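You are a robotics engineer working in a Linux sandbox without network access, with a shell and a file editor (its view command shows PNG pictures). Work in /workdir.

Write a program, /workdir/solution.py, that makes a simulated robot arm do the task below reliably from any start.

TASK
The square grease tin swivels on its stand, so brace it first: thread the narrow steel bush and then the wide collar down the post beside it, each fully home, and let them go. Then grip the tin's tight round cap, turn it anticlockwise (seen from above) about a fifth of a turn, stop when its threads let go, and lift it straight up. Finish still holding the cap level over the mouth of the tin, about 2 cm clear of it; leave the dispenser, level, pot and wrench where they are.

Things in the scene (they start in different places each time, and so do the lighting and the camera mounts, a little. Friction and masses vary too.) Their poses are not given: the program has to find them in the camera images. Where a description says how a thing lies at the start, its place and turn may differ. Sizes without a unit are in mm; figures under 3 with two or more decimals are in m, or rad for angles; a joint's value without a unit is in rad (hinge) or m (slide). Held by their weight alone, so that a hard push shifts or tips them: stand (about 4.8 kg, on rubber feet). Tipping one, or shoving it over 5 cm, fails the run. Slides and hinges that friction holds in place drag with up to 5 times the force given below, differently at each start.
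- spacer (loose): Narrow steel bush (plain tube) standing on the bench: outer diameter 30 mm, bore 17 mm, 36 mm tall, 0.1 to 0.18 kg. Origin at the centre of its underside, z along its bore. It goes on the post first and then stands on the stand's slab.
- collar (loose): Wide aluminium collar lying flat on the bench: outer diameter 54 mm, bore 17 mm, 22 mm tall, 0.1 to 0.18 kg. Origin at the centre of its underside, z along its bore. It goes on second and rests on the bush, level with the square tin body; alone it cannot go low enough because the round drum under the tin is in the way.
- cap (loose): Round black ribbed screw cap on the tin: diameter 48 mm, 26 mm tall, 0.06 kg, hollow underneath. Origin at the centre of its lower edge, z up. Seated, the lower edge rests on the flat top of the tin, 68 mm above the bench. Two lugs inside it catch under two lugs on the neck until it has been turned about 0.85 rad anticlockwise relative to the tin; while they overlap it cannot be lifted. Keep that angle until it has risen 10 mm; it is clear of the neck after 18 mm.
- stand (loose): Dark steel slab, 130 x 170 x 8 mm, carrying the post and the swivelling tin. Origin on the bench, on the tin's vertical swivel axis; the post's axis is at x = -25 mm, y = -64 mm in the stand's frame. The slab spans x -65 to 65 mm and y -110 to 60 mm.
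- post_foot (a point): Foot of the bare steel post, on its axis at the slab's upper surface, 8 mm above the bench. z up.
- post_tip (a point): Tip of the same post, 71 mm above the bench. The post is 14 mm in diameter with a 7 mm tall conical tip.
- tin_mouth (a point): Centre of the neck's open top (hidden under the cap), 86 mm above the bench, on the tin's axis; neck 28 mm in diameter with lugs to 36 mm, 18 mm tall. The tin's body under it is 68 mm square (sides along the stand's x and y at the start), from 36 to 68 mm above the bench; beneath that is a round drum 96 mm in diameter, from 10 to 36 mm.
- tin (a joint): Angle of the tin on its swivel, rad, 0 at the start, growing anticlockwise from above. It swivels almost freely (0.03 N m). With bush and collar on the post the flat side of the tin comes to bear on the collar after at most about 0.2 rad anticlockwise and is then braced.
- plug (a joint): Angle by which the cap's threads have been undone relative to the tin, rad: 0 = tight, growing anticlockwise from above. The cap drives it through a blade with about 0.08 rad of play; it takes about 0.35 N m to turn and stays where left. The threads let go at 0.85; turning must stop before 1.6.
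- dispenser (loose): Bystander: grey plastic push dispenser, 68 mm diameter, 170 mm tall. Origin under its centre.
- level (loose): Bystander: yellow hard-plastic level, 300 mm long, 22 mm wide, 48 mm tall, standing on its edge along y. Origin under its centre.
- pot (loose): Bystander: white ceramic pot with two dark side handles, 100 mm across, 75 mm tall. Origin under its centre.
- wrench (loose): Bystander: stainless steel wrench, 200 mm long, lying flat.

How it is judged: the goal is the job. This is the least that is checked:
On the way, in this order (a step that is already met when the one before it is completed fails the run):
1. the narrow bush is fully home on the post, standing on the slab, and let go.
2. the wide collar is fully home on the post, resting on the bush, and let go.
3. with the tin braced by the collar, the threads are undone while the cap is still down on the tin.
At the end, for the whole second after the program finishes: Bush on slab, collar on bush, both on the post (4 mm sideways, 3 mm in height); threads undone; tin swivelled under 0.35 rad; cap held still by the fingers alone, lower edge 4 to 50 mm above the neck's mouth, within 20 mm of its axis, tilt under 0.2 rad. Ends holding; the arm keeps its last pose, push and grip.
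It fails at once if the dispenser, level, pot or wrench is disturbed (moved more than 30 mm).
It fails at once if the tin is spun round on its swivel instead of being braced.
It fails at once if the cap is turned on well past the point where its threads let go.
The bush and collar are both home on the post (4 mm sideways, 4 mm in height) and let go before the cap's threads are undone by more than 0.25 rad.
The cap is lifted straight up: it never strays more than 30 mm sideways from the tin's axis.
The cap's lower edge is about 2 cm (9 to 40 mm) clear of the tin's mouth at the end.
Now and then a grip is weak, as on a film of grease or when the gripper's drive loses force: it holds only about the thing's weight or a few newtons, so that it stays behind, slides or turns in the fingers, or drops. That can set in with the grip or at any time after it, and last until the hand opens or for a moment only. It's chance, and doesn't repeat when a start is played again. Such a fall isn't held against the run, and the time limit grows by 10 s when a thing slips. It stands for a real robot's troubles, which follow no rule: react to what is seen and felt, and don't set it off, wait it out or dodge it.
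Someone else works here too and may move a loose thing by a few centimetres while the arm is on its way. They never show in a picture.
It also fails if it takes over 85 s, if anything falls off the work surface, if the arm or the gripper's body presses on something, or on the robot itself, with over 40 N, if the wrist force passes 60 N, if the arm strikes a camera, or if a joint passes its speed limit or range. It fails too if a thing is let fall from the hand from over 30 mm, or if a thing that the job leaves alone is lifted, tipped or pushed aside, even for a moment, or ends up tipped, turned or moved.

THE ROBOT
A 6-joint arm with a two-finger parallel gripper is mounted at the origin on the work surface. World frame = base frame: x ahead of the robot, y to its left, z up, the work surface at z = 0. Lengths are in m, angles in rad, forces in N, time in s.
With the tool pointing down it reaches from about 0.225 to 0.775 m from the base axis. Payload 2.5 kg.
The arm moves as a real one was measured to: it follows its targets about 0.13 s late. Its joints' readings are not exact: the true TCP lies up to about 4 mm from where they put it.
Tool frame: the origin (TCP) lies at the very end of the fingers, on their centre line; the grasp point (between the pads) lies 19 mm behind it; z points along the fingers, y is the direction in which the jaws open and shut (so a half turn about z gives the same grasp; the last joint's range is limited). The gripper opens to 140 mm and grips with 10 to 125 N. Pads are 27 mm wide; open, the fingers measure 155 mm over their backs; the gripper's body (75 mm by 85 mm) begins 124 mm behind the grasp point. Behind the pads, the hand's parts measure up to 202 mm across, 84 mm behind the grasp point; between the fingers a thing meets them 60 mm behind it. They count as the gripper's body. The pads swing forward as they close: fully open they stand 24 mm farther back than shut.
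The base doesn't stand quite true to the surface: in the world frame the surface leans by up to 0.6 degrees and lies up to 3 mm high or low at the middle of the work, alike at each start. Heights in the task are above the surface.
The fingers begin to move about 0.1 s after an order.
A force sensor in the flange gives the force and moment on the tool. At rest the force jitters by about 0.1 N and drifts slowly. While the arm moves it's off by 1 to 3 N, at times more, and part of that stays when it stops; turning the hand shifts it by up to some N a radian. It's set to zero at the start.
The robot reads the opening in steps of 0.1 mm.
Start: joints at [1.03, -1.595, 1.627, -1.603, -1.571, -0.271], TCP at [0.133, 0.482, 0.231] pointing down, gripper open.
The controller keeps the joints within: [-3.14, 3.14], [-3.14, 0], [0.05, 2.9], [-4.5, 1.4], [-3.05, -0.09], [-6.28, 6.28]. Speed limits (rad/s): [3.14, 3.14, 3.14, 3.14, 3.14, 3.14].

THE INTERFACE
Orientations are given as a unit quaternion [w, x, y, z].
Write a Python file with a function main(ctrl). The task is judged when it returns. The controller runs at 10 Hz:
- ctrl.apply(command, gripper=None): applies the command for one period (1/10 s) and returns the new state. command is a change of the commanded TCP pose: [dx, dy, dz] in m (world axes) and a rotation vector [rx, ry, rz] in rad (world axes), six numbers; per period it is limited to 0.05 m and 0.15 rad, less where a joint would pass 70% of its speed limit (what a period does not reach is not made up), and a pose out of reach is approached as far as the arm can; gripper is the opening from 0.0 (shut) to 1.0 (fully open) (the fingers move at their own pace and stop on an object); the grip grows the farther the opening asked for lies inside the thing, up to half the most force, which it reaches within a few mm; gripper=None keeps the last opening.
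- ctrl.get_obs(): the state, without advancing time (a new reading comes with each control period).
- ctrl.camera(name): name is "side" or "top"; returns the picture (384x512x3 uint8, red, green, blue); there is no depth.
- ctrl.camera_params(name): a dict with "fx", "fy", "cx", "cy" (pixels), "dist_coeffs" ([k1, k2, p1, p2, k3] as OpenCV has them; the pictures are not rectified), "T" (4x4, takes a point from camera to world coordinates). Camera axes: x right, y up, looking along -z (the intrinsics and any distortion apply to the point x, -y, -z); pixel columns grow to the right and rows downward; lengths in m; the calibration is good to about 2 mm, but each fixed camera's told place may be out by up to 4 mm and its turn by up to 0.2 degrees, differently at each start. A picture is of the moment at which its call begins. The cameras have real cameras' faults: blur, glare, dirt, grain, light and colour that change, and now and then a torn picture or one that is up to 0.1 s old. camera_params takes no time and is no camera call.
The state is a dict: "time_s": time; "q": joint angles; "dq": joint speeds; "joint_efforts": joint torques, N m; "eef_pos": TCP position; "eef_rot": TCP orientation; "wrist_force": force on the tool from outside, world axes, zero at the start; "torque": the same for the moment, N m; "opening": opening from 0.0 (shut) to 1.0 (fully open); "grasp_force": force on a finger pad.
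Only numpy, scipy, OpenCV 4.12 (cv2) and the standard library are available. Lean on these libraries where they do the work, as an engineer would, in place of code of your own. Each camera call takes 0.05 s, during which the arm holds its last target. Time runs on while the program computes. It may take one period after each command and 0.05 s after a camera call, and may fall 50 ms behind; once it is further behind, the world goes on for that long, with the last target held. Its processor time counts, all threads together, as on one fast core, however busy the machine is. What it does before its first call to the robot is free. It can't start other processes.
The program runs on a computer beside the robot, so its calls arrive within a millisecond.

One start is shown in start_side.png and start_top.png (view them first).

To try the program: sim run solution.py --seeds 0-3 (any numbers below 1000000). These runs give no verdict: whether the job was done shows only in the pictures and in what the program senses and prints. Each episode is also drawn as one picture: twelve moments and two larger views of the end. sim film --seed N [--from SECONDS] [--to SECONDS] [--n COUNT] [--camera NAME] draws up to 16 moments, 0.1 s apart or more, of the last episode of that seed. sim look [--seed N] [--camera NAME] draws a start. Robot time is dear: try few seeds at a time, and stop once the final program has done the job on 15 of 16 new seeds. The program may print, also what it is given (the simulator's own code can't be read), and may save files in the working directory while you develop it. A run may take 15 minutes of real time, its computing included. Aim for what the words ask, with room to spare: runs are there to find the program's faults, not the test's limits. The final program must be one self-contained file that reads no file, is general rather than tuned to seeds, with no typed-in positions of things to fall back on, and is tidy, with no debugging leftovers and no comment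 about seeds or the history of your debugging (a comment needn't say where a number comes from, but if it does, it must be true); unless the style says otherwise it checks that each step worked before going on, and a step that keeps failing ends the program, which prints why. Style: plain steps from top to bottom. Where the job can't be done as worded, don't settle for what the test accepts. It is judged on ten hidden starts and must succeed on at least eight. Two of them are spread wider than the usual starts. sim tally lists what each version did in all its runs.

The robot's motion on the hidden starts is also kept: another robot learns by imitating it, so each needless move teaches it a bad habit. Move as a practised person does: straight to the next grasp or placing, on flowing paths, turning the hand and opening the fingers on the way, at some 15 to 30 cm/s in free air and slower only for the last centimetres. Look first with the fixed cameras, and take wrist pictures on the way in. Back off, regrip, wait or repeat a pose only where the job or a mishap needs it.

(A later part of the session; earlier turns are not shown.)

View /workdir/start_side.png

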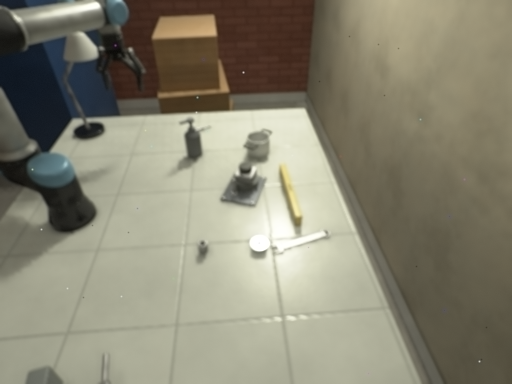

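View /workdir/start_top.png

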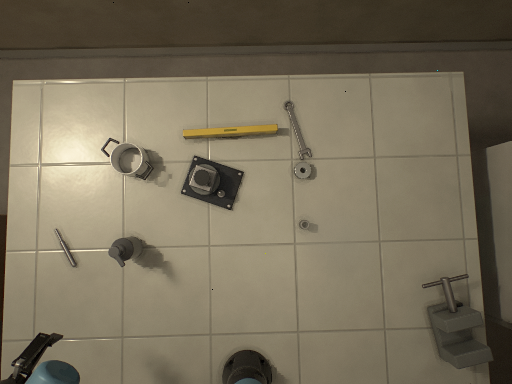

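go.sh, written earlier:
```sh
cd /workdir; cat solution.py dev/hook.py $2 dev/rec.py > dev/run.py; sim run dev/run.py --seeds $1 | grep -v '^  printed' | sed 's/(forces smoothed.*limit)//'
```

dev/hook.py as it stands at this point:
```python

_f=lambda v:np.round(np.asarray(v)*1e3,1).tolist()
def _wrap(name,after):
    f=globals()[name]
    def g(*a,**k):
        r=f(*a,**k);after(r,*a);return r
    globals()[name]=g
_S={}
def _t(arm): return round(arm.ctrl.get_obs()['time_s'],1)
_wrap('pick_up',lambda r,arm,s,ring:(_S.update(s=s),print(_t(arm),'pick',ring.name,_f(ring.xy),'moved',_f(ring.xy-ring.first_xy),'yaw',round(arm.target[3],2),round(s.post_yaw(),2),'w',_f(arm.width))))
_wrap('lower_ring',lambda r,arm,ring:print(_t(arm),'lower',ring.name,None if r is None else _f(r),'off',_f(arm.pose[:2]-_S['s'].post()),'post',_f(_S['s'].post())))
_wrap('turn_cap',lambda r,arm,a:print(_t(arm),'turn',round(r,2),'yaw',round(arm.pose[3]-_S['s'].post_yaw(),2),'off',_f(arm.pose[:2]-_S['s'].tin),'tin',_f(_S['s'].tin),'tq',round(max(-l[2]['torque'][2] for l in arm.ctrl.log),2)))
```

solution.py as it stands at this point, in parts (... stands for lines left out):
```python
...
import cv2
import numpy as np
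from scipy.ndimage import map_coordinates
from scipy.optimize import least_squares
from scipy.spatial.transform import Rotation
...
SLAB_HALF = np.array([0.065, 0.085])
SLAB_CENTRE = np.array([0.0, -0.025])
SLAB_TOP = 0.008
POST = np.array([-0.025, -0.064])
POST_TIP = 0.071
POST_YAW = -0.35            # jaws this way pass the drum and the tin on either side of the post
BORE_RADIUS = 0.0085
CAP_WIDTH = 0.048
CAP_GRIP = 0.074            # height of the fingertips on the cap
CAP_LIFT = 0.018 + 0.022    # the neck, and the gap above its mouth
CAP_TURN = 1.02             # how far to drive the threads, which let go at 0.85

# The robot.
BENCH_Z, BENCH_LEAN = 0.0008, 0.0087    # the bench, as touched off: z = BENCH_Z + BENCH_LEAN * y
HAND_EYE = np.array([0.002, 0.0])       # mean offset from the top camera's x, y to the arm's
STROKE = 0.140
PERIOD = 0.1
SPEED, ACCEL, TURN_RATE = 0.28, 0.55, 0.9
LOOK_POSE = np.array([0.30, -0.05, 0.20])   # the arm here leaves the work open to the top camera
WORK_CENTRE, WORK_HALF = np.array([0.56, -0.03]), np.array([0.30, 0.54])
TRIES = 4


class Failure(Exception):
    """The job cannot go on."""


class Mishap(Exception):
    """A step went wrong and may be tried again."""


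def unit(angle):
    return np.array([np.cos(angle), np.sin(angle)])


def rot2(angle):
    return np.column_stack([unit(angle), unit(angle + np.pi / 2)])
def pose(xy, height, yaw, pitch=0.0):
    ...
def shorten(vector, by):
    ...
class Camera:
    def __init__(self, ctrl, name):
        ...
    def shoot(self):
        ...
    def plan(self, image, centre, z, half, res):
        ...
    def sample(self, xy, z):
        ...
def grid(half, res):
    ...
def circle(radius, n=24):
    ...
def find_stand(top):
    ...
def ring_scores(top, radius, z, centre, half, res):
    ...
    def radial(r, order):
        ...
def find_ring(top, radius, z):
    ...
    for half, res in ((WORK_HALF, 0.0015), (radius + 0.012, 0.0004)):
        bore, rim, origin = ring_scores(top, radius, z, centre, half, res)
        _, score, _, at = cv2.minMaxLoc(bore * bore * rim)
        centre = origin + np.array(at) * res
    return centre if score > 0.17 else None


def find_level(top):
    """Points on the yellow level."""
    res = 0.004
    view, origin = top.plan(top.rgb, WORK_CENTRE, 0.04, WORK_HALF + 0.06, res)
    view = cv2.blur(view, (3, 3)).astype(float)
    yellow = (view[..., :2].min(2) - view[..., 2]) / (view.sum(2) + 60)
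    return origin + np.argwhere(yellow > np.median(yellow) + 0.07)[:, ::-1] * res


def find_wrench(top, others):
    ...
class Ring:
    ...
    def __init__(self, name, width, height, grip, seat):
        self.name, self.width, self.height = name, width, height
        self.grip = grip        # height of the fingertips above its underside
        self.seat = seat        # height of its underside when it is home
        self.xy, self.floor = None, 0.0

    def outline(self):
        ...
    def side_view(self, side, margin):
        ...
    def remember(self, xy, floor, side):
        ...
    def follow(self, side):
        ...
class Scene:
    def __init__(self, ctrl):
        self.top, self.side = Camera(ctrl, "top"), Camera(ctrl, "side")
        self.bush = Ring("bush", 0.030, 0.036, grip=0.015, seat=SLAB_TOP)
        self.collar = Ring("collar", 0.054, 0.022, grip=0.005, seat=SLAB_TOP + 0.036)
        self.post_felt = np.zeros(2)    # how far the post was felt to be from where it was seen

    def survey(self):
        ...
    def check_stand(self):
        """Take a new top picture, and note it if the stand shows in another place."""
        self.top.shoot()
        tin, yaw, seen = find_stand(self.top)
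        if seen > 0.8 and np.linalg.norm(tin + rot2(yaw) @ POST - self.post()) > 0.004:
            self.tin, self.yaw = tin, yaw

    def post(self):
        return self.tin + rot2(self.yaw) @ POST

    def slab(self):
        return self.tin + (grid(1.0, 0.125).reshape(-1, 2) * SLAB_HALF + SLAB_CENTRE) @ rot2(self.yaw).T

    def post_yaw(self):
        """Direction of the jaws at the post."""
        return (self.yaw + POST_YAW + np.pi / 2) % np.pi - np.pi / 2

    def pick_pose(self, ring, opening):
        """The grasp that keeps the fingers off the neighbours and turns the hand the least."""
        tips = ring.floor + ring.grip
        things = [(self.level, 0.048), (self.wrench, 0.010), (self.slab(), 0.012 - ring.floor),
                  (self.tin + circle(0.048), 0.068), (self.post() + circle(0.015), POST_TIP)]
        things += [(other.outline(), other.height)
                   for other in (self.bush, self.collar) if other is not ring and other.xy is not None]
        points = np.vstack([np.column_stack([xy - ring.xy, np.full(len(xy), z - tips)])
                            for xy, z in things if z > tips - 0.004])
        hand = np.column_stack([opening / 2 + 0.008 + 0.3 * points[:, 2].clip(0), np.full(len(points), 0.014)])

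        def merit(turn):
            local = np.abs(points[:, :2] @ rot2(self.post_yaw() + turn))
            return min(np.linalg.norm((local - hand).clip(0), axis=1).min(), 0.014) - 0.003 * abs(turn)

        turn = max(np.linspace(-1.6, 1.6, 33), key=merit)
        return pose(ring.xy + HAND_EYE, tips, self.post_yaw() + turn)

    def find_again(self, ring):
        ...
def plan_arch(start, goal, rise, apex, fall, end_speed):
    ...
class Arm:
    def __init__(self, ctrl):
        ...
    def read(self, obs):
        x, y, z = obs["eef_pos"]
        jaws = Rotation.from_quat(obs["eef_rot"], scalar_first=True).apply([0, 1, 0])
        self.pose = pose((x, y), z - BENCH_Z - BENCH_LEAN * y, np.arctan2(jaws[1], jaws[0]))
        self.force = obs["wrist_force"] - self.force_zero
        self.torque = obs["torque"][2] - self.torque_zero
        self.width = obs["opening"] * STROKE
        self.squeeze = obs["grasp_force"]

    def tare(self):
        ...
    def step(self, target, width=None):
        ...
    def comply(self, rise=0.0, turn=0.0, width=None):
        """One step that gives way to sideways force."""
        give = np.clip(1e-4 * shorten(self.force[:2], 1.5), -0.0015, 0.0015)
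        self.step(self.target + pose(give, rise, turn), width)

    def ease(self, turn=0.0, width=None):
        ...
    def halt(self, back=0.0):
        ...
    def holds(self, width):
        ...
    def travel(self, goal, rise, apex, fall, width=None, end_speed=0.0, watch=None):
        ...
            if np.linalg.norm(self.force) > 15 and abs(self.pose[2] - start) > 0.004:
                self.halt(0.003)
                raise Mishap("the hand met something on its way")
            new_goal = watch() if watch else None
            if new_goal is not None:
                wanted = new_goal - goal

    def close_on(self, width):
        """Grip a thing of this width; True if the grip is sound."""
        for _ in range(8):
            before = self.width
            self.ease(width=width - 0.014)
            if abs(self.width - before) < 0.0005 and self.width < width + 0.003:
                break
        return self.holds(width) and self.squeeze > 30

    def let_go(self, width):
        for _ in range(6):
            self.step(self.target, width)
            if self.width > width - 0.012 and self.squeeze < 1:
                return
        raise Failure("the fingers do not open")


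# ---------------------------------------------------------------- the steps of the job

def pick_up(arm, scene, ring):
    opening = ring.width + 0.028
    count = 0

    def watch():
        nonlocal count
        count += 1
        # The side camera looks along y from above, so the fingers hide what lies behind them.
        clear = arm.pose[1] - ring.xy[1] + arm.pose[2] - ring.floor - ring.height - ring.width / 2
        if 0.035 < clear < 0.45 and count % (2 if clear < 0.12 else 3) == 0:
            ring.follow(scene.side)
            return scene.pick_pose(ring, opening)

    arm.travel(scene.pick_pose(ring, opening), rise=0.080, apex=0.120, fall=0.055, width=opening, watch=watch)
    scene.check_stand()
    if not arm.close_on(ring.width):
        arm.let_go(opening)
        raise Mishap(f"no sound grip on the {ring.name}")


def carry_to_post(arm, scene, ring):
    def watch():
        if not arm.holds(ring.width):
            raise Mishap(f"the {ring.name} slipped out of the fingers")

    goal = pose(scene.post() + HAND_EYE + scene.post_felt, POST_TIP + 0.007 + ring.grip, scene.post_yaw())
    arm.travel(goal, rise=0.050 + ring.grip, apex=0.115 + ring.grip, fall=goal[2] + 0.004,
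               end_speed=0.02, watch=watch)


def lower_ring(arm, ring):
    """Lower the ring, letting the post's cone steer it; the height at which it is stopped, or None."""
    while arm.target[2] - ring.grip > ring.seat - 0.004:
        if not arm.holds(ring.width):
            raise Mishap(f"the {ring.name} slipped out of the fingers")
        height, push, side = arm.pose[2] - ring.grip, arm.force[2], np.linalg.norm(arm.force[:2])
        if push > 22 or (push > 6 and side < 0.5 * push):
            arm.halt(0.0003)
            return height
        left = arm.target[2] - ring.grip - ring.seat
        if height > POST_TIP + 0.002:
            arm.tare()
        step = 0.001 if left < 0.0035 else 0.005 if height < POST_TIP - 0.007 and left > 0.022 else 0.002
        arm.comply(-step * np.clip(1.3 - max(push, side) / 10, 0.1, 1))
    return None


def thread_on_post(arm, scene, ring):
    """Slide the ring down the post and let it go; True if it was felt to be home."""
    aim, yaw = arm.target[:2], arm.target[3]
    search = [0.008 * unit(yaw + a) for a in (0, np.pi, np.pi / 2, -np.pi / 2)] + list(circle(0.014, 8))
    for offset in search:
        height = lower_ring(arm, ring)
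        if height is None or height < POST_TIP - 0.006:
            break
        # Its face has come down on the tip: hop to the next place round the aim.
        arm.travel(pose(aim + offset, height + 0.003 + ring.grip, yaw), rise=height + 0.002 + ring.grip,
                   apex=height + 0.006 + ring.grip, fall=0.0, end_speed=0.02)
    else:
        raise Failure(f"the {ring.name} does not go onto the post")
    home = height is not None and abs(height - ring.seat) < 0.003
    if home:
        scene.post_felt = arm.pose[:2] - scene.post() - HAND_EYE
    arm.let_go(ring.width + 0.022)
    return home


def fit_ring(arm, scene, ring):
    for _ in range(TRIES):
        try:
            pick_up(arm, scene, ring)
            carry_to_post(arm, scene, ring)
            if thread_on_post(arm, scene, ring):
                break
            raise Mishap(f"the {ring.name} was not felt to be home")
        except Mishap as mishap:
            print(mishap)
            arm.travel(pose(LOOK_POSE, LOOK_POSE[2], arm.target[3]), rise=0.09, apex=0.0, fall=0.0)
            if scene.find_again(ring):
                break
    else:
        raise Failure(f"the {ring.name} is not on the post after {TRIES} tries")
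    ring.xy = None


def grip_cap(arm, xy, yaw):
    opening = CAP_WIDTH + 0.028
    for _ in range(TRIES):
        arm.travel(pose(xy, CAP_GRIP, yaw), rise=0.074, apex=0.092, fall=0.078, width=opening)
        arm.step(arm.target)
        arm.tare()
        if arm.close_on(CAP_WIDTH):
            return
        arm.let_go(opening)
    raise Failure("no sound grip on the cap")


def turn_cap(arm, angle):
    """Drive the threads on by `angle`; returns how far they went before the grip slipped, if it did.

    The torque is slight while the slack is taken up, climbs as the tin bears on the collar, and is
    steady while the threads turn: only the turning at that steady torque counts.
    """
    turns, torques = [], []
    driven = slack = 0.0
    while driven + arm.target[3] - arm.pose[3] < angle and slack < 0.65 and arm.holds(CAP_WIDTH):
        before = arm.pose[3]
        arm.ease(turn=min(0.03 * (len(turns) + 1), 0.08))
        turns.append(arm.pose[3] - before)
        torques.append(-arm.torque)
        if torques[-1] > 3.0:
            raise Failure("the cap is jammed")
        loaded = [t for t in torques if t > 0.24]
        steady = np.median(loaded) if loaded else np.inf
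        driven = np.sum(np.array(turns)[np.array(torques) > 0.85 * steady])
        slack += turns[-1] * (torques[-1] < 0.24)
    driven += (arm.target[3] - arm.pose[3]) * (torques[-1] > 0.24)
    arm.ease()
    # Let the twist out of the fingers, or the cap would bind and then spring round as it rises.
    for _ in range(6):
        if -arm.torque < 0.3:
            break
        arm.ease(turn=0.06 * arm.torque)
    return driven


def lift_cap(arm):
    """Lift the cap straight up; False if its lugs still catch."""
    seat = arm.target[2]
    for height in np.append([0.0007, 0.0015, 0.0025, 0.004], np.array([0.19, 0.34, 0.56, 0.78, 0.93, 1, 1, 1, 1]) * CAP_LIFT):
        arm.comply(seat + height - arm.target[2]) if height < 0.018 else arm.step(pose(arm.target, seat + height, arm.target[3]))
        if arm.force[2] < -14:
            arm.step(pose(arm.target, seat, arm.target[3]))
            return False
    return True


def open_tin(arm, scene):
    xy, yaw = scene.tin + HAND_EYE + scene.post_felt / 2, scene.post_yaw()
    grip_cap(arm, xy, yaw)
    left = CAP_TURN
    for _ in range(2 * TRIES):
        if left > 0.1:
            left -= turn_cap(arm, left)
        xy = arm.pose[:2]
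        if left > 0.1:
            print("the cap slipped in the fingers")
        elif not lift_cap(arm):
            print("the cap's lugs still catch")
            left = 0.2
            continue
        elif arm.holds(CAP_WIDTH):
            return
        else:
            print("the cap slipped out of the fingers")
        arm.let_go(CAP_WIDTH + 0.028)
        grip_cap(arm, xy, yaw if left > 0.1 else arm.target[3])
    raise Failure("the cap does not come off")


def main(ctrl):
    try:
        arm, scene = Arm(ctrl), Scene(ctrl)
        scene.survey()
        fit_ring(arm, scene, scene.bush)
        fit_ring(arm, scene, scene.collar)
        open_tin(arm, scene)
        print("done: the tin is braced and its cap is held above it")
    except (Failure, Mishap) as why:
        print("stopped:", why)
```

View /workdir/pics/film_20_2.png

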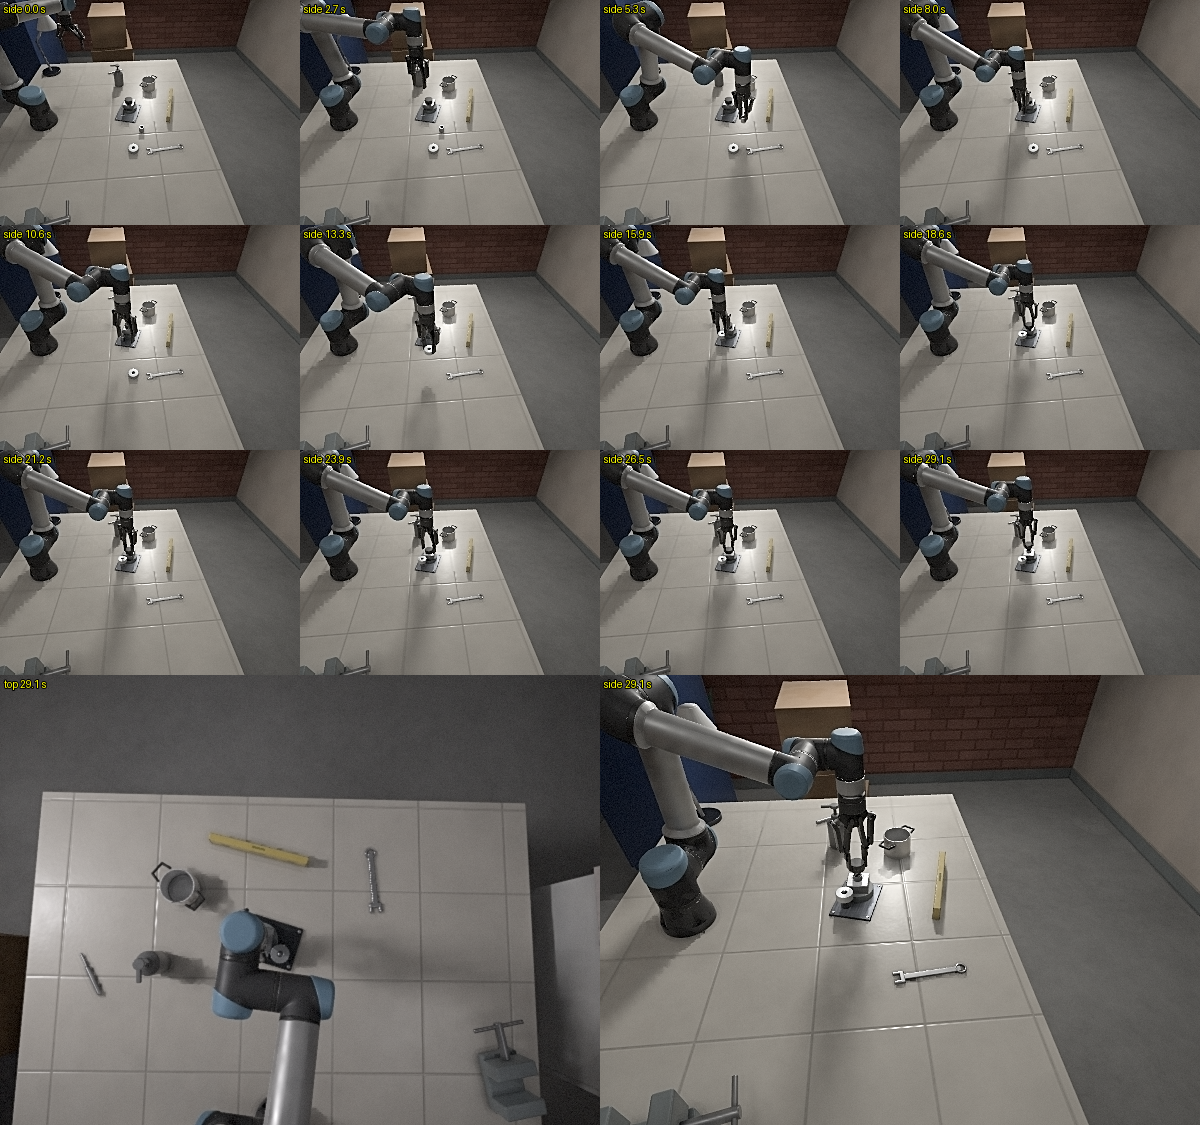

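```bash
cd /workdir; cat > dev/t4.py <<'E'
import pickle,glob,time,sys
sys.path.insert(0,'.')
from solution import *
np.set_printoptions(precision=1,suppress=True,linewidth=160)
class C:
    def __init__(s,d):s.d=d
    def camera_params(s,n):return s.d['p'][n]
def blob(top,rgb,p,H):
    res=.001
    v,o=top.plan(rgb,p[:2],p[2]+H,.06,res);v=v.astype(float)
    b=(v[...,2]-v[...,0])/(v.sum(2)+60)
    mid=np.median(b[45:76,45:76])
    n,lab=cv2.connectedComponents((b>0.55*mid).astype(np.uint8))
    m=(lab==lab[60,60]).astype(np.uint8)
    c=max(cv2.findContours(m,cv2.RETR_EXTERNAL,cv2.CHAIN_APPROX_NONE)[0],key=len)
    e=cv2.fitEllipse(c)
    vis=v.astype(np.uint8)[...,::-1].copy();cv2.ellipse(vis,e,(0,0,255))
    return np.array(e[0])-60,e[1],mid,vis
out=[]
for f in sorted(glob.glob('data/r_*.pkl'))+['data/probe4.pkl']:
    d=pickle.load(open(f,'rb'));top=Camera(C(d),'top');print(f)
    sp={round(l[2]['time_s'],3):np.abs(l[2]['dq']).max() for l in d['log']}
    for t,n,im,p in d['im']:
        if n=='top' and t>2 and sp.get(round(t,3),0)<0.25:
            r=[blob(top,im,p,H) for H in(.38,.40,.42)]
            print('  %.1f'%t,p*1e3,*[x[0] for x in r],np.array(r[1][1]),round(r[1][2],2),round(sp.get(round(t,3),0),2));out.append(r[1][3])
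while len(out)%10: out.append(out[0]*0)
cv2.imwrite('pics/o.png',np.vstack([np.hstack(out[i:i+10]) for i in range(0,len(out),10)]))
E
python3 dev/t4.py
```

View /workdir/pics/o.png

```text
data/r_4719160.pkl
  4.5 [ 545.4 -269.5   20.2] [-8.3  7.2] [-9.4 12.3] [-11.   17.5] [75.4 79.1] 0.15 0.16
  13.9 [ 644.  -284.1    9.1] [-8.2  6.5] [-11.7  11.9] [-15.   17.4] [75.4 79.4] 0.16 0.14
  24.2 [645.8 141.3 117. ] [-6.8  2.6] [-11.4  -2.2] [-15.7  -7.2] [74.9 77.7] 0.14 0.01
data/r_4740551.pkl
  5.5 [330.2 100.    1.5] [-1.3  0.7] [ 2.1 -2.9] [ 5.4 -6.4] [72.3 80.1] 0.12 0
  10.2 [ 330.2 -100.1   -0.3] [-1.6  6.7] [2.1 7.7] [5.1 8.5] [72.1 77.6] 0.12 0
  15.3 [ 480.1 -420.1   -3. ] [-3.6  7.9] [-6.4 17.8] [-6.4 25.7] [76. 87.] 0.12 0
  20.1 [ 660.2 -100.1   -0.1] [-5.2  3.2] [-9.3  4.2] [-13.5   5.2] [72.4 74.1] 0.12 0
  24.4 [640.1 100.    1.6] [-4.4  0.4] [-8.2 -3.1] [-12.   -6.8] [71.3 76.3] 0.11 0
data/r_4808680.pkl
  5.5 [330.2 100.    1.5] [3.6 0.5] [ 7.3 -2.8] [10.5 -6.1] [73.6 81. ] 0.12 0
  10.2 [ 330.2 -100.1   -0.3] [3.9 5.6] [7.3 6.8] [10.7  8.1] [73.2 79.7] 0.12 0
  15.2 [ 480.1 -420.    -2.9] [2.6 6. ] [ 2.4 14.7] [ 2.4 23.1] [75.  81.1] 0.12 0
  19.9 [ 660.2 -100.    -0.1] [1.  2.4] [-3.1  3.6] [-7.3  4.9] [72.3 75.3] 0.11 0
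  24.4 [640.2 100.    1.7] [-1.5 -2.5] [-6.  -5.5] [-8.8 -8.8] [70.8 88.4] 0.1 0
data/r_4814323.pkl
  4.2 [ 597.4 -129.9   21.1] [-0.5  0.8] [-3.2  3.3] [-5.9  5.9] [73.1 75.1] 0.12 0.16
  11.9 [ 529.6 -253.4    9.5] [-0.4  1.7] [-1.5  6.9] [-2.6 12.2] [75.  77.3] 0.13 0.16
  27.7 [512.8  70.1 116. ] [ 0.1 -1.6] [-0.8 -3.7] [-1.7 -6. ] [73.6 76. ] 0.12 0.0
data/r_4878235.pkl
  4.1 [607.6 -82.4  21.7] [0.5 1.9] [-2.5  2.6] [-5.4  3.3] [73.  74.3] 0.14 0.16
  12.3 [ 449.4 -173.5   10.1] [1.4 4.3] [2.3 7.1] [ 3.2 10. ] [73.9 76.6] 0.14 0.18
  22.2 [570.3 199.3 117. ] [ 2.2 -1.2] [-0.1 -8. ] [ -2.4 -14.9] [72.6 80.9] 0.13 0.0
data/r_4957457.pkl
  4.5 [ 661.5 -165.7   21. ] [-2.5 -0.6] [-8.1  2.2] [-11.5   5.1] [73.2 83.2] 0.14 0.15
  12.5 [ 567.9 -387.3    8.2] [-2.7  0.7] [-4.3  8.7] [-6.  16.9] [78.2 80.9] 0.14 0.14
  22.8 [617.3  39.  115.5] [-2.3 -2. ] [-5.4 -4. ] [-8.6 -6.1] [72.5 75.7] 0.14 0.01
data/probe4.pkl
  4.1 [ 402.5 -181.5  201.4] [-1.1  5.6] [1.1 9.3] [ 3.3 13. ] [71.3 76.7] 0.12 0.23
  6.0 [ 413.9 -210.    22.9] [-1.9  6.8] [-0.6 10.3] [ 0.9 13.9] [72.6 76.4] 0.12 0.2
  7.9 [ 414.1 -210.1  102.5] [-1.5  6.5] [ 0.2 10.5] [ 1.7 14.3] [72.5 77.1] 0.12 0.2
  9.4 [471.5 -39.1 100.3] [-3.   3.6] [-2.8  3.2] [-2.7  2.7] [71.6 72.6] 0.12 0.15
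  31.0 [481.8 -49.1 117.9] [-3.1  3.5] [-3.3  3.3] [-3.5  3.2] [72.4 72.6] 0.12 0.21
  32.0 [ 511.6 -185.8  102.9] [-3.4  5.5] [-4.3  8.8] [-5.2 12.1] [72.1 74.4] 0.12 0.17
  35.4 [ 517.1 -211.1  101.8] [-4.1  5.4] [-6.5  9.5] [-7.4 13.4] [73.2 79.6] 0.12 0.2
  35.9 [ 512.8 -191.6  107.7] [-3.5  5.4] [-4.4  8.9] [-5.4 12.5] [72.6 74.5] 0.12 0.2
  36.9 [483.7 -55.6  92.7] [-3.1  3.9] [-3.3  3.9] [-3.4  3.9] [72.4 73.3] 0.12 0.22
  41.9 [488.  -15.9 120. ] [-3.4  2.9] [-3.8  1.9] [-4.1  0.8] [71.4 72.6] 0.12 0.2
  42.4 [513.3  17.3 120. ] [-3.8  1.7] [-4.8 -0.2] [-5.7 -2.1] [71.3 72.7] 0.12 0.09
  47.7 [519.   19.4  77.8] [-2.9  1.1] [-4.  -0.8] [-5.  -2.7] [71.7 73.2] 0.12 0.0
  47.7 [519.   19.4  77.8] [-2.9  1. ] [-3.9 -0.8] [-5.  -2.7] [71.7 73.2] 0.12 0
```

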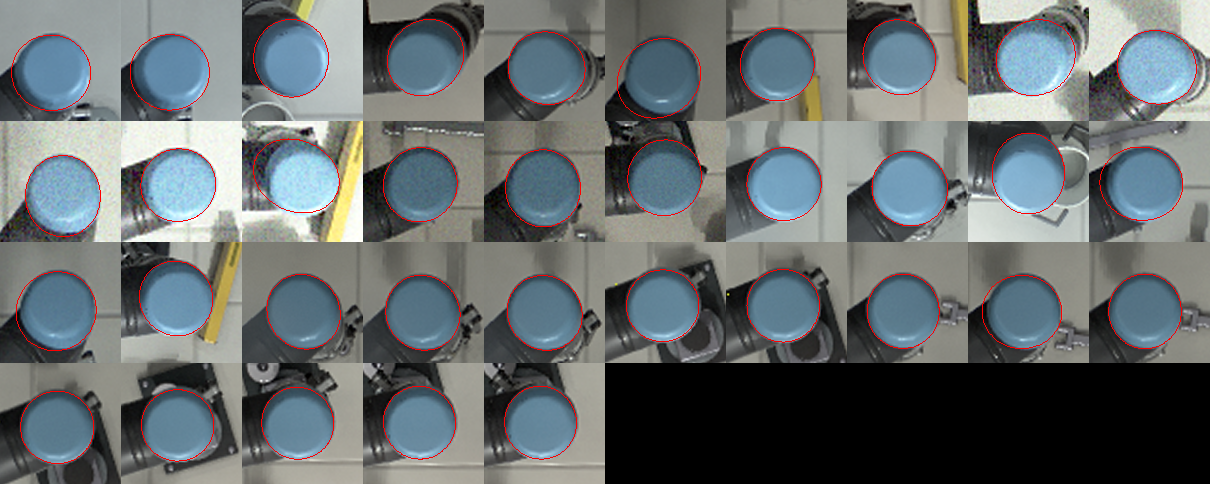

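```bash
cd /workdir; cat > dev/t5.py <<'E'
import pickle,glob,time,sys
sys.path.insert(0,'.')
from solution import *
np.set_printoptions(precision=1,suppress=True,linewidth=160)
class C:
    def __init__(s,d):s.d=d
    def camera_params(s,n):return s.d['p'][n]
def blob(top,rgb,p,H,th,k0):
    v,o=top.plan(rgb,p[:2],p[2]+H,.06,.001);v=cv2.GaussianBlur(v.astype(float),(0,0),1.5)
    b=(v[...,2]-v[...,0])/(v.sum(2)+k0)
    mid=np.median(b[45:76,45:76])
    n,lab,st,cen=cv2.connectedComponentsWithStats((b>th*mid).astype(np.uint8))
    k=1+st[1:,4].argmax()
    (x,y),r=cv2.minEnclosingCircle(np.argwhere(lab==k)[:,::-1].astype(np.float32))
    return np.r_[cen[k]-60,np.sqrt(st[k,4]/np.pi)]
S=[]
for f in sorted(glob.glob('data/r_*.pkl'))+['data/probe4.pkl']:
    d=pickle.load(open(f,'rb'));top=Camera(C(d),'top')
    sp={round(l[2]['time_s'],3):np.abs(l[2]['dq']).max() for l in d['log']}
    S.append((f,top,[(im,p) for t,n,im,p in d['im'] if n=='top' and t>2 and sp.get(round(t,3),0)<0.17]))
for k0 in(60,300,1e4):
  for th in(.5,.65,.8):
    o=[]
    for H in(.36,.365,.37,.375,.38):
        R=[np.array([blob(top,im,p,H,th,k0) for im,p in L]) for f,top,L in S]
        o.append(np.sqrt(np.mean(np.vstack([r-r.mean(0) for r in R])[:,:2]**2)).round(2))
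    print(k0,th,*o,np.vstack(R)[:,2].min().round(1),np.vstack(R)[:,2].max().round(1))
for f,top,L in S: print(f,*[blob(top,im,p,.37,.65,300) for im,p in L])
E
python3 dev/t5.py
```

```text
60 0.5 1.73 1.16 0.96 1.31 1.92 37.5 40.0
60 0.65 1.84 1.21 0.87 1.13 1.74 36.7 39.3
60 0.8 2.06 1.42 0.98 1.08 1.6 35.6 38.6
300 0.5 1.97 1.29 0.84 0.99 1.56 37.1 39.7
300 0.65 2.18 1.49 0.96 0.92 1.41 36.1 38.9
300 0.8 2.64 1.94 1.34 1.02 1.25 34.6 37.9
10000.0 0.5 2.41 1.68 1.04 0.76 1.13 36.3 39.2
10000.0 0.65 2.99 2.25 1.56 1.02 0.95 34.3 38.2
10000.0 0.8 3.19 2.45 1.74 1.17 0.94 32.1 36.5
data/r_4719160.pkl [-4.4  4.1 38.2] [-3.5  3.5 38.4] [-3.3  5.5 38.3]
data/r_4740551.pkl [-4.9  5.8 36.8] [-3.4  6.9 37.8] [-3.   3.8 38.9] [-2.5  3.3 37.2] [-2.3  3.6 37. ]
data/r_4808680.pkl [ 1.8  2.1 38.7] [ 2.2  5.  38.6] [ 3.7  0.8 39.1] [ 3.2  0.7 37. ] [ 2.9  0.5 37.8]
data/r_4814323.pkl [ 1.5 -0.2 37.7] [ 0.9 -1.1 38.5] [ 0.4  1.3 37.9]
data/r_4878235.pkl [ 2.1  2.  37.7] [ 3.5  2.6 38.6]
data/r_4957457.pkl [ 0.6 -1.5 38.2] [ 0.3 -3.7 39.3] [-0.5 -0.2 37.8]
data/probe4.pkl [-2.8  4.4 37. ] [-2.7  4.  37.6] [-2.8  3.8 36.6] [-2.   3.2 36.7] [-1.9  3.3 36.6]
```

```bash
cd /workdir; python3 - <<'E'
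s=open('solution.py').read()
def rep(a,b):
    global s
    assert s.count(a)==1,(a,s.count(a));s=s.replace(a,b)
rep('''HAND_EYE = np.array([0.002, 0.0])       # mean offset from the top camera's x, y to the arm's
''','''HAND_EYE = np.array([0.002, 0.0])       # mean offset from the top camera's x, y to the arm's
WRIST_CAP = 0.374                       # height of the wrist's blue end cap above the fingertips
WRIST_CAP_SEEN = np.array([-0.001, 0.002])  # where it shows, from the fingertips, at that mean offset
LEVER = 0.33                            # from the force sensor to a thing in the fingers
FIRM = 40.0                             # pad force below which a grip is weak
''')
rep('''def find_level(top):''','''def find_wrist(top, hand):
    """Where the wrist's blue cap shows, relative to the hand under it, or None."""
    res = 0.001
    view, origin = top.plan(top.rgb, hand[:2], BENCH_Z + BENCH_LEAN * hand[1] + hand[2] + WRIST_CAP, 0.06, res)
    blue = cv2.GaussianBlur(view[..., 2].astype(float) - view[..., 0], (0, 0), 1.5)
    mask = blue > max(5.0, 0.5 * np.median(blue[45:76, 45:76]))
    _, labels, stats, centres = cv2.connectedComponentsWithStats(mask.astype(np.uint8))
    cap = labels[60, 60]
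    if cap and 0.035 < res * np.sqrt(stats[cap, cv2.CC_STAT_AREA] / np.pi) < 0.041:
        return origin + centres[cap] * res - hand[:2]
    return None


def find_level(top):''')
rep('''        self.post_felt = np.zeros(2)    # how far the post was felt to be from where it was seen
''','''        self.hand_eye = HAND_EYE
        self.post_felt = np.zeros(2)    # how far the post was felt to be from where it was expected
''')
rep('''    def post(self):''','''    def check_hand_eye(self, hand):
        """The camera's error differs at each start; the wrist, in the last top picture, shows it."""
        seen = find_wrist(self.top, hand)
        if seen is not None:
            self.hand_eye = HAND_EYE - (seen - WRIST_CAP_SEEN)

    def post(self):''')
rep("return pose(ring.xy + HAND_EYE, tips,","return pose(ring.xy + self.hand_eye, tips,")
rep('''        self.torque = obs["torque"][2] - self.torque_zero
''','''        self.torque = obs["torque"][2] - self.torque_zero
        # The moment tells the sideways force better than the force reading, which shifts as the hand turns.
        self.side_force = np.array([-obs["torque"][1], obs["torque"][0]]) / LEVER
''')
rep("1e-4 * shorten(self.force[:2], 1.5)","1.1e-4 * shorten(self.side_force, 0.8)")
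a=s.index('    def close_on');b=s.index('    def let_go')
s=s[:a]+'''    def close_on(self, width, opening):
        """Grip a thing of this width, afresh if the grip is weak; False if it is not there."""
        for _ in range(TRIES):
            for _ in range(8):
                before = self.width
                self.ease(width=width - 0.014)
                if self.width < width + 0.003 and (abs(self.width - before) < 0.0005 or self.squeeze > 55):
                    break
            if self.holds(width) and self.squeeze > FIRM:
                return True
            there = self.holds(width)
            self.let_go(opening)
            if not there:
                return False
        raise Failure("the grip stays weak")

'''+s[b:]
a=s.index('def pick_up');
s=s[:a]+'''def pick_up(arm, scene, ring):
    """Grip the ring, following it with the side camera on the way in case it is moved."""
    count = 0

    def watch():
        nonlocal count
        count += 1
        # The side camera looks along y from above, so the fingers hide what lies behind them.
        clear = arm.pose[1] - ring.xy[1] + arm.pose[2] - ring.floor - ring.height - ring.width / 2
        if 0.035 < clear < 0.45 and count % (2 if clear < 0.12 else 3) == 0:
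            ring.follow(scene.side)
            return scene.pick_pose(ring)
        return None

    arm.travel(scene.pick_pose(ring), rise=0.080, apex=0.120, fall=0.055, width=ring.opening, watch=watch)
    if not arm.close_on(ring.width, ring.opening):
        raise Mishap(f"the {ring.name} is not between the fingers")
    scene.check_stand()
    if not scene.post_felt.any():
        scene.check_hand_eye(arm.pose)


def check_held(arm, ring):
    if not arm.holds(ring.width):
        raise Mishap(f"the {ring.name} slipped out of the fingers")


def carry_to_post(arm, scene, ring):
    """Bring the ring over the post's tip; returns its offset from the middle of the pads."""
    grasp = arm.target
    # The jaws centre the ring one way only: along the pads it stays where it stood.
    along = (ring.xy + scene.hand_eye - arm.pose[:2]) @ unit(grasp[3] + np.pi / 2)
    offset = along * unit(scene.post_yaw() + np.pi / 2)
    goal = pose(scene.post() + scene.hand_eye + scene.post_felt - offset,
                POST_TIP + 0.007 + ring.grip, scene.post_yaw())

    def watch():
        check_held(arm, ring)
        if arm.squeeze > FIRM:
            return None
        if np.linalg.norm(arm.pose[:2] - grasp[:2]) < 0.02:
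            raise WeakGrip(f"the grip on the {ring.name} is weak")
        return goal + pose((0, 0), ring.height - ring.grip, 0)      # it may have slid down the pads

    for _ in range(TRIES):
        try:
            arm.travel(goal, rise=0.050 + ring.grip, apex=0.115 + ring.grip, fall=goal[2] + 0.004,
                       end_speed=0.02, watch=watch)
            return offset
        except WeakGrip as mishap:
            print(mishap)
            put_back(arm, grasp, ring.width, ring.opening)
            if not arm.close_on(ring.width, ring.opening):
                raise Mishap(f"the {ring.name} slipped out of the fingers")
    raise Failure("the grip stays weak")


def put_back(arm, grasp, width, opening):
    """Set a weakly held thing down where it was gripped, and bring the open fingers round it again."""
    arm.halt()
    if arm.target[2] > grasp[2] + 0.024:    # higher than it can have slid in the pads
        arm.travel(grasp + pose((0, 0), 0.024, 0), rise=0.0, apex=0.0, fall=0.0, end_speed=0.02)
    arm.tare()
    while arm.holds(width) and arm.force[2] < 5 and arm.target[2] > grasp[2]:
        arm.step(grasp + pose((0, 0), max(0.0, arm.target[2] - 0.002 - grasp[2]), 0))
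    if not arm.holds(width):
        raise Mishap("it slipped out of the fingers")
    arm.halt(0.0005)
    arm.let_go(opening)
    arm.travel(grasp, rise=0.0, apex=0.0, fall=0.0)


def lower_ring(arm, ring):
    """Lower the ring, letting the post's cone steer it; the height at which it is stopped, or None."""
    arm.comply(-0.002)
    arm.tare()
    while arm.target[2] - ring.grip > ring.seat - 0.004:
        check_held(arm, ring)
        height, push, side = arm.pose[2] - ring.grip, arm.force[2], np.linalg.norm(arm.side_force)
        if push > 22 or (push > (6 if arm.squeeze > FIRM else 3) and side < 0.55 * push):
            arm.halt(0.0003)
            return height
        left = arm.target[2] - ring.grip - ring.seat
        step = 0.001 if left < 0.004 else 0.005 if height < POST_TIP - 0.007 and left > 0.022 else 0.002
        arm.comply(-step * np.clip(1.3 - max(push, side) / 10, 0.1, 1))
    return None


def thread_on_post(arm, scene, ring, offset):
    """Slide the ring down the post until it is felt to be home, and let it go."""
    aim, yaw = arm.target[:2], arm.target[3]
    search = [0.008 * unit(yaw + a) for a in (0, np.pi, np.pi / 2, -np.pi / 2)] + list(circle(0.014, 8))
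    for hop in search:
        height = lower_ring(arm, ring)
        if height is None or height < POST_TIP - 0.006:
            break
        # Its face has come down on the tip: hop to the next place round the aim.
        arm.travel(pose(aim + hop, height + 0.005 + ring.grip, yaw), rise=height + 0.002 + ring.grip,
                   apex=height + 0.006 + ring.grip, fall=0.0, end_speed=0.02)
    else:
        raise Failure(f"the {ring.name} does not go onto the post")
    felt = arm.pose[:2] + offset - scene.post() - scene.hand_eye
    arm.let_go(ring.width + 0.022)
    if height is None or abs(height - ring.seat) > 0.003:
        raise Mishap(f"the {ring.name} was not felt to be home")
    scene.post_felt = felt


def look_after_mishap(arm, scene, ring):
    """Find the ring again; True if it is home on the post."""
    arm.halt()
    arm.let_go(ring.width + 0.022)
    if np.linalg.norm(arm.pose[:2] - ring.xy) < 0.07:
        arm.travel(pose(arm.target, 0.115, arm.target[3]), rise=0.0, apex=0.0, fall=0.0)
        arm.step(arm.target)
        if ring.follow(scene.side):
            return False
    arm.travel(pose(LOOK_POSE, LOOK_POSE[2], arm.target[3]), rise=0.10, apex=0.0, fall=0.0)
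    return scene.find_again(ring)


def fit_ring(arm, scene, ring):
    for _ in range(TRIES):
        try:
            pick_up(arm, scene, ring)
            offset = carry_to_post(arm, scene, ring)
            thread_on_post(arm, scene, ring, offset)
            break
        except Mishap as mishap:
            print(mishap)
            if look_after_mishap(arm, scene, ring):
                break
    else:
        raise Failure(f"the {ring.name} is not on the post after {TRIES} tries")
    ring.xy = None


def grip_cap(arm, grasp=None):
    """Grip the cap, first going to the pose `grasp` if there is one."""
    if grasp is not None:
        arm.travel(grasp, rise=0.074, apex=0.092, fall=0.078, width=CAP_OPENING)
        arm.step(arm.target)
    arm.tare()
    if not arm.close_on(CAP_WIDTH, CAP_OPENING):
        raise Failure("the cap is not between the fingers")


def turn_cap(arm, angle):
    """Drive the threads on by `angle`, or until the grip slips; returns how far they went.

    The torque is slight while the slack is taken up, climbs as the tin bears on the collar, and is
    steady while the threads turn: only the turning at that steady torque counts.
    """
    turns, torques = [], []
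    driven = slack = coming = 0.0
    while driven + coming < angle and slack < 0.65 and arm.squeeze > FIRM:
        before = arm.pose[3]
        arm.ease(turn=min(0.03 * (len(turns) + 1), 0.08))
        turns.append(arm.pose[3] - before)
        torques.append(-arm.torque)
        if torques[-1] > 3.0:
            raise Failure("the cap is jammed")
        loaded = [t for t in torques if t > THREAD_TORQUE]
        steady = np.median(loaded) if len(loaded) > 2 else np.inf
        counts = np.array(torques) > 0.85 * steady
        driven = np.sum(np.array(turns)[counts])
        coming = (arm.target[3] - arm.pose[3]) * counts[-1]
        slack += turns[-1] * (torques[-1] < THREAD_TORQUE)
    arm.ease()
    # Let the twist out of the fingers, or the cap would bind and then spring round as it rises.
    for _ in range(6):
        if -arm.torque < 0.4:
            break
        arm.ease(turn=0.07 * arm.torque)
    return driven + coming * (arm.squeeze > FIRM)


def lift_cap(arm):
    """Lift the cap straight up, feeling for its lugs at first; False if they still catch."""
    seat = arm.target
    for share in (0.02, 0.04, 0.07, 0.11, 0.2, 0.35, 0.56, 0.78, 0.93, 1, 1, 1, 1):
        arm.comply(seat[2] + share * CAP_LIFT - arm.target[2])
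        if arm.force[2] < -14:
            arm.step(pose(arm.target, seat[2], seat[3]))
            return False
        if not arm.holds(CAP_WIDTH):
            raise Mishap("the cap slipped out of the fingers")
        if arm.squeeze < FIRM:
            raise WeakGrip("the grip on the cap is weak")
    return True


def unscrew_cap(arm, scene, angle):
    for _ in range(2 * TRIES):
        angle -= turn_cap(arm, angle)
        if angle < 0.08:
            return
        print("the cap slips in the fingers")
        arm.let_go(CAP_OPENING)
        wound_up = arm.target[3] + angle > scene.post_yaw() + 2.2
        grip_cap(arm, pose(arm.target, CAP_GRIP, scene.post_yaw()) if wound_up else None)
    raise Failure("the cap does not turn")


def take_cap_off(arm, scene):
    for _ in range(2 * TRIES):
        grasp = arm.target
        try:
            try:
                if lift_cap(arm):
                    return
                print("the cap's lugs still catch")
                unscrew_cap(arm, scene, 0.2)
            except WeakGrip as mishap:
                print(mishap)
                put_back(arm, grasp, CAP_WIDTH, CAP_OPENING)
                grip_cap(arm)
        except Mishap as mishap:
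            print(mishap)
            arm.let_go(CAP_OPENING)
            grip_cap(arm, grasp)
    raise Failure("the cap does not come off")


def main(ctrl):
    try:
        arm, scene = Arm(ctrl), Scene(ctrl)
        scene.survey()
        fit_ring(arm, scene, scene.bush)
        fit_ring(arm, scene, scene.collar)
        grip_cap(arm, pose(scene.tin + scene.hand_eye + scene.post_felt / 2, CAP_GRIP, scene.post_yaw()))
        unscrew_cap(arm, scene, CAP_TURN)
        take_cap_off(arm, scene)
        print("done: the tin is braced and its cap is held above it")
    except (Failure, Mishap) as why:
        print("stopped:", why)
'''
rep('''def unit(angle):''','''class WeakGrip(Mishap):
    """The thing is still between the fingers, but they have lost their force."""


def unit(angle):''')
rep('''CAP_WIDTH = 0.048
''','''CAP_WIDTH, CAP_OPENING = 0.048, 0.076
''')
rep('''let go at 0.85
''','''let go at 0.85
THREAD_TORQUE = 0.24        # more than the swivel's drag, less than the threads'
''')
rep('''        self.grip = grip  ''','''        self.opening = width + 0.028
        self.grip = grip  ''')
rep("def pick_pose(self, ring, opening)","def pick_pose(self, ring)")
rep("[opening / 2 + 0.008","[ring.opening / 2 + 0.008")
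open('solution.py','w').write(s)
h=open('dev/hook.py').read()
h=h.replace("'w',_f(arm.width))","'w',_f(arm.width),'he',_f(s.hand_eye),'seen',_f(find_wrist(s.top,arm.pose) if find_wrist(s.top,arm.pose) is not None else []))")
h+='''
_wrap('thread_on_post',lambda r,arm,s,ring,o:print('   felt',_f(s.post_felt),'inhand',_f(o)))
_wrap('grip_cap',lambda r,arm,*a:print(_t(arm),'cap err',_f(arm.pose[:2]-_S['s'].tin-_S['s'].hand_eye),'side',arm.side_force.round(1)))
'''
open('dev/hook.py','w').write(h)
E
bash dev/go.sh 1,5-9
```

```text
seed 1: ran (31.46 s, 0.11 s of it while the program computed)
  peaks : {'wrist_N': 19.68, 'joint_speed': 0.29}
    4.9 pick bush [543.5, -269.6] moved [0.0, 0.0] yaw -0.04 -0.04 w 26.7 he [5.4, -3.4] seen [-4.4, 5.4]
    the grip on the bush is weak
    14.3 lower bush 13.4 off [9.7, 2.6] post [636.5, 72.7]
    the bush was not felt to be home
    20.3 pick collar [642.1, -284.2] moved [0.0, 0.0] yaw -0.04 -0.04 w 50.3 he [5.1, -2.8] seen [-4.1, 4.8]
    24.8 lower collar 45.1 off [9.0, -0.6] post [636.5, 72.7]
       felt [4.0, 2.9] inhand [0.0, 0.8]
    26.5 cap err [2.4, 1.5] side [0.  0.1]
    28.8 turn 1.06 yaw 1.32 off [7.1, -3.0] tin [640.8, 141.3] tq 1.17
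    done: the tin is braced and its cap is held above it
    key 4719160
seed 5: ran (24.47 s, 0.12 s of it while the program computed)
  peaks : {'wrist_N': 15.26, 'joint_speed': 0.25}
    4.9 pick bush [638.4, -204.0] moved [0.0, 0.0] yaw -0.5 -0.5 w 25.4 he [2.7, 1.0] seen [-1.7, 1.0]
    9.8 lower bush 8.7 off [2.9, -0.2] post [553.0, 60.5]
       felt [0.7, -0.1] inhand [0.6, 1.0]
    13.3 pick collar [369.5, -270.4] moved [0.0, 0.0] yaw -0.5 -0.5 w 49.6 he [2.7, 1.0] seen [-2.1, 3.4]
    17.8 lower collar 45.2 off [5.7, 4.1] post [553.0, 60.5]
       felt [3.2, 3.4] inhand [0.2, 0.3]
    19.5 cap err [1.9, 1.7] side [-0.5 -0.2]
    21.8 turn 1.06 yaw 1.34 off [1.9, 3.4] tin [587.5, 119.9] tq 1.04
    done: the tin is braced and its cap is held above it
    key 4826413
seed 6: ran (23.3 s, 0.1 s of it while the program computed)
  peaks : {'wrist_N': 20.39, 'joint_speed': 0.32}
    4.3 pick bush [524.4, -99.4] moved [0.0, 0.0] yaw -0.44 -0.44 w 25.5 he [6.6, -0.7] seen [-5.6, 2.7]
    9.1 lower bush 9.0 off [4.3, 0.4] post [608.2, 119.6]
       felt [-1.7, 2.3] inhand [0.6, 1.2]
    12.5 pick collar [557.8, -211.1] moved [0.0, 0.0] yaw 0.06 -0.44 w 49.4 he [6.6, -0.7] seen [-4.5, 2.4]
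    16.6 lower collar 45.3 off [4.8, 1.4] post [608.2, 119.6]
       felt [-1.6, 2.4] inhand [0.1, 0.3]
    18.3 cap err [-1.9, 1.8] side [-14.9   1.7]
    20.6 turn 1.06 yaw 1.34 off [2.7, 2.2] tin [638.9, 181.1] tq 1.08
    done: the tin is braced and its cap is held above it
    key 5104004
seed 7: ran (24.01 s, 0.11 s of it while the program computed)
  peaks : {'wrist_N': 18.77, 'joint_speed': 0.34}
    4.9 pick bush [396.5, -322.1] moved [0.0, 0.0] yaw -0.54 -0.54 w 26.0 he [2.7, 0.2] seen [-1.7, 1.8]
    10.1 lower bush 9.1 off [3.1, 2.7] post [595.9, -28.8]
       felt [0.7, 3.1] inhand [0.4, 0.6]
    12.6 pick collar [585.9, -150.8] moved [0.0, 0.0] yaw -0.54 -0.54 w 49.2 he [2.7, 0.2] seen [-2.5, 1.4]
    the grip on the collar is weak
    17.5 lower collar 44.8 off [3.7, 3.1] post [595.9, -28.8]
       felt [0.9, 2.9] inhand [-0.0, -0.0]
    19.2 cap err [0.5, 1.4] side [-3.7  0.2]
    21.3 turn 1.06 yaw 1.34 off [2.0, 3.3] tin [632.6, 29.3] tq 0.5
    done: the tin is braced and its cap is held above it
    key 4715036
seed 8: ran (24.47 s, 0.12 s of it while the program computed)
  peaks : {'wrist_N': 20.79, 'joint_speed': 0.28}; upsets: ['spacer was moved 16 mm at 3.0 s']
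    4.3 pick bush [479.4, -134.4] moved [9.0, 13.0] yaw -0.15 -0.15 w 26.2 he [5.6, 2.4] seen [-4.6, -0.4]
    9.1 lower bush 8.9 off [4.2, 0.8] post [540.6, 126.6]
       felt [-0.9, 1.5] inhand [0.5, 3.1]
    12.9 pick collar [551.4, -360.0] moved [0.0, 0.0] yaw -0.15 -0.15 w 50.0 he [5.6, 2.4] seen [-3.6, -3.0]
    17.6 lower collar 44.9 off [4.9, 4.6] post [540.6, 126.6]
       felt [-0.7, 2.5] inhand [0.1, 0.4]
    19.3 cap err [-0.8, 1.3] side [-10.7  -0.8]
    19.6 turn 0.0 yaw 0.07 off [3.8, 3.7] tin [552.4, 194.3] tq 0.07
    the cap slips in the fingers
    20.1 cap err [-1.9, 1.2] side [-0.4 -0. ]
    21.8 turn 1.06 yaw 1.27 off [4.7, 4.8] tin [552.4, 194.3] tq 0.39
    done: the tin is braced and its cap is held above it
    key 5022349
seed 9: ran (24.61 s, 0.11 s of it while the program computed)
  peaks : {'wrist_N': 26.37, 'joint_speed': 0.26}; upsets: ['spacer was moved 22 mm at 3.3 s']
    4.5 pick bush [526.4, -183.8] moved [-19.0, -12.0] yaw -0.16 -0.16 w 25.8 he [-1.9, -1.7] seen [2.9, 3.7]
    9.5 lower bush 8.8 off [-1.1, 0.8] post [483.0, 98.7]
       felt [0.5, 0.3] inhand [-0.3, -2.1]
    13.3 pick collar [394.6, -340.1] moved [0.0, 0.0] yaw -0.16 -0.16 w 50.5 he [-1.9, -1.7] seen [2.9, 4.3]
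    18.0 lower collar 45.1 off [-1.4, 2.0] post [483.0, 98.7]
       felt [0.5, 4.1] inhand [0.1, 0.4]
    19.7 cap err [0.4, 2.1] side [-3.9 -0.7]
    21.9 turn 1.06 yaw 1.29 off [-3.7, 1.1] tin [495.2, 166.3] tq 0.75
    done: the tin is braced and its cap is held above it
    key 4808680
seed 1 drawn, picture: /workdir/pics/film_26_1.png
seed 5 drawn, picture: /workdir/pics/film_26_5.png
seed 6 drawn, picture: /workdir/pics/film_26_6.png
seed 7 drawn, picture: /workdir/pics/film_26_7.png
seed 8 drawn, picture: /workdir/pics/film_26_8.png
seed 9 drawn, picture: /workdir/pics/film_26_9.png
6 run
```

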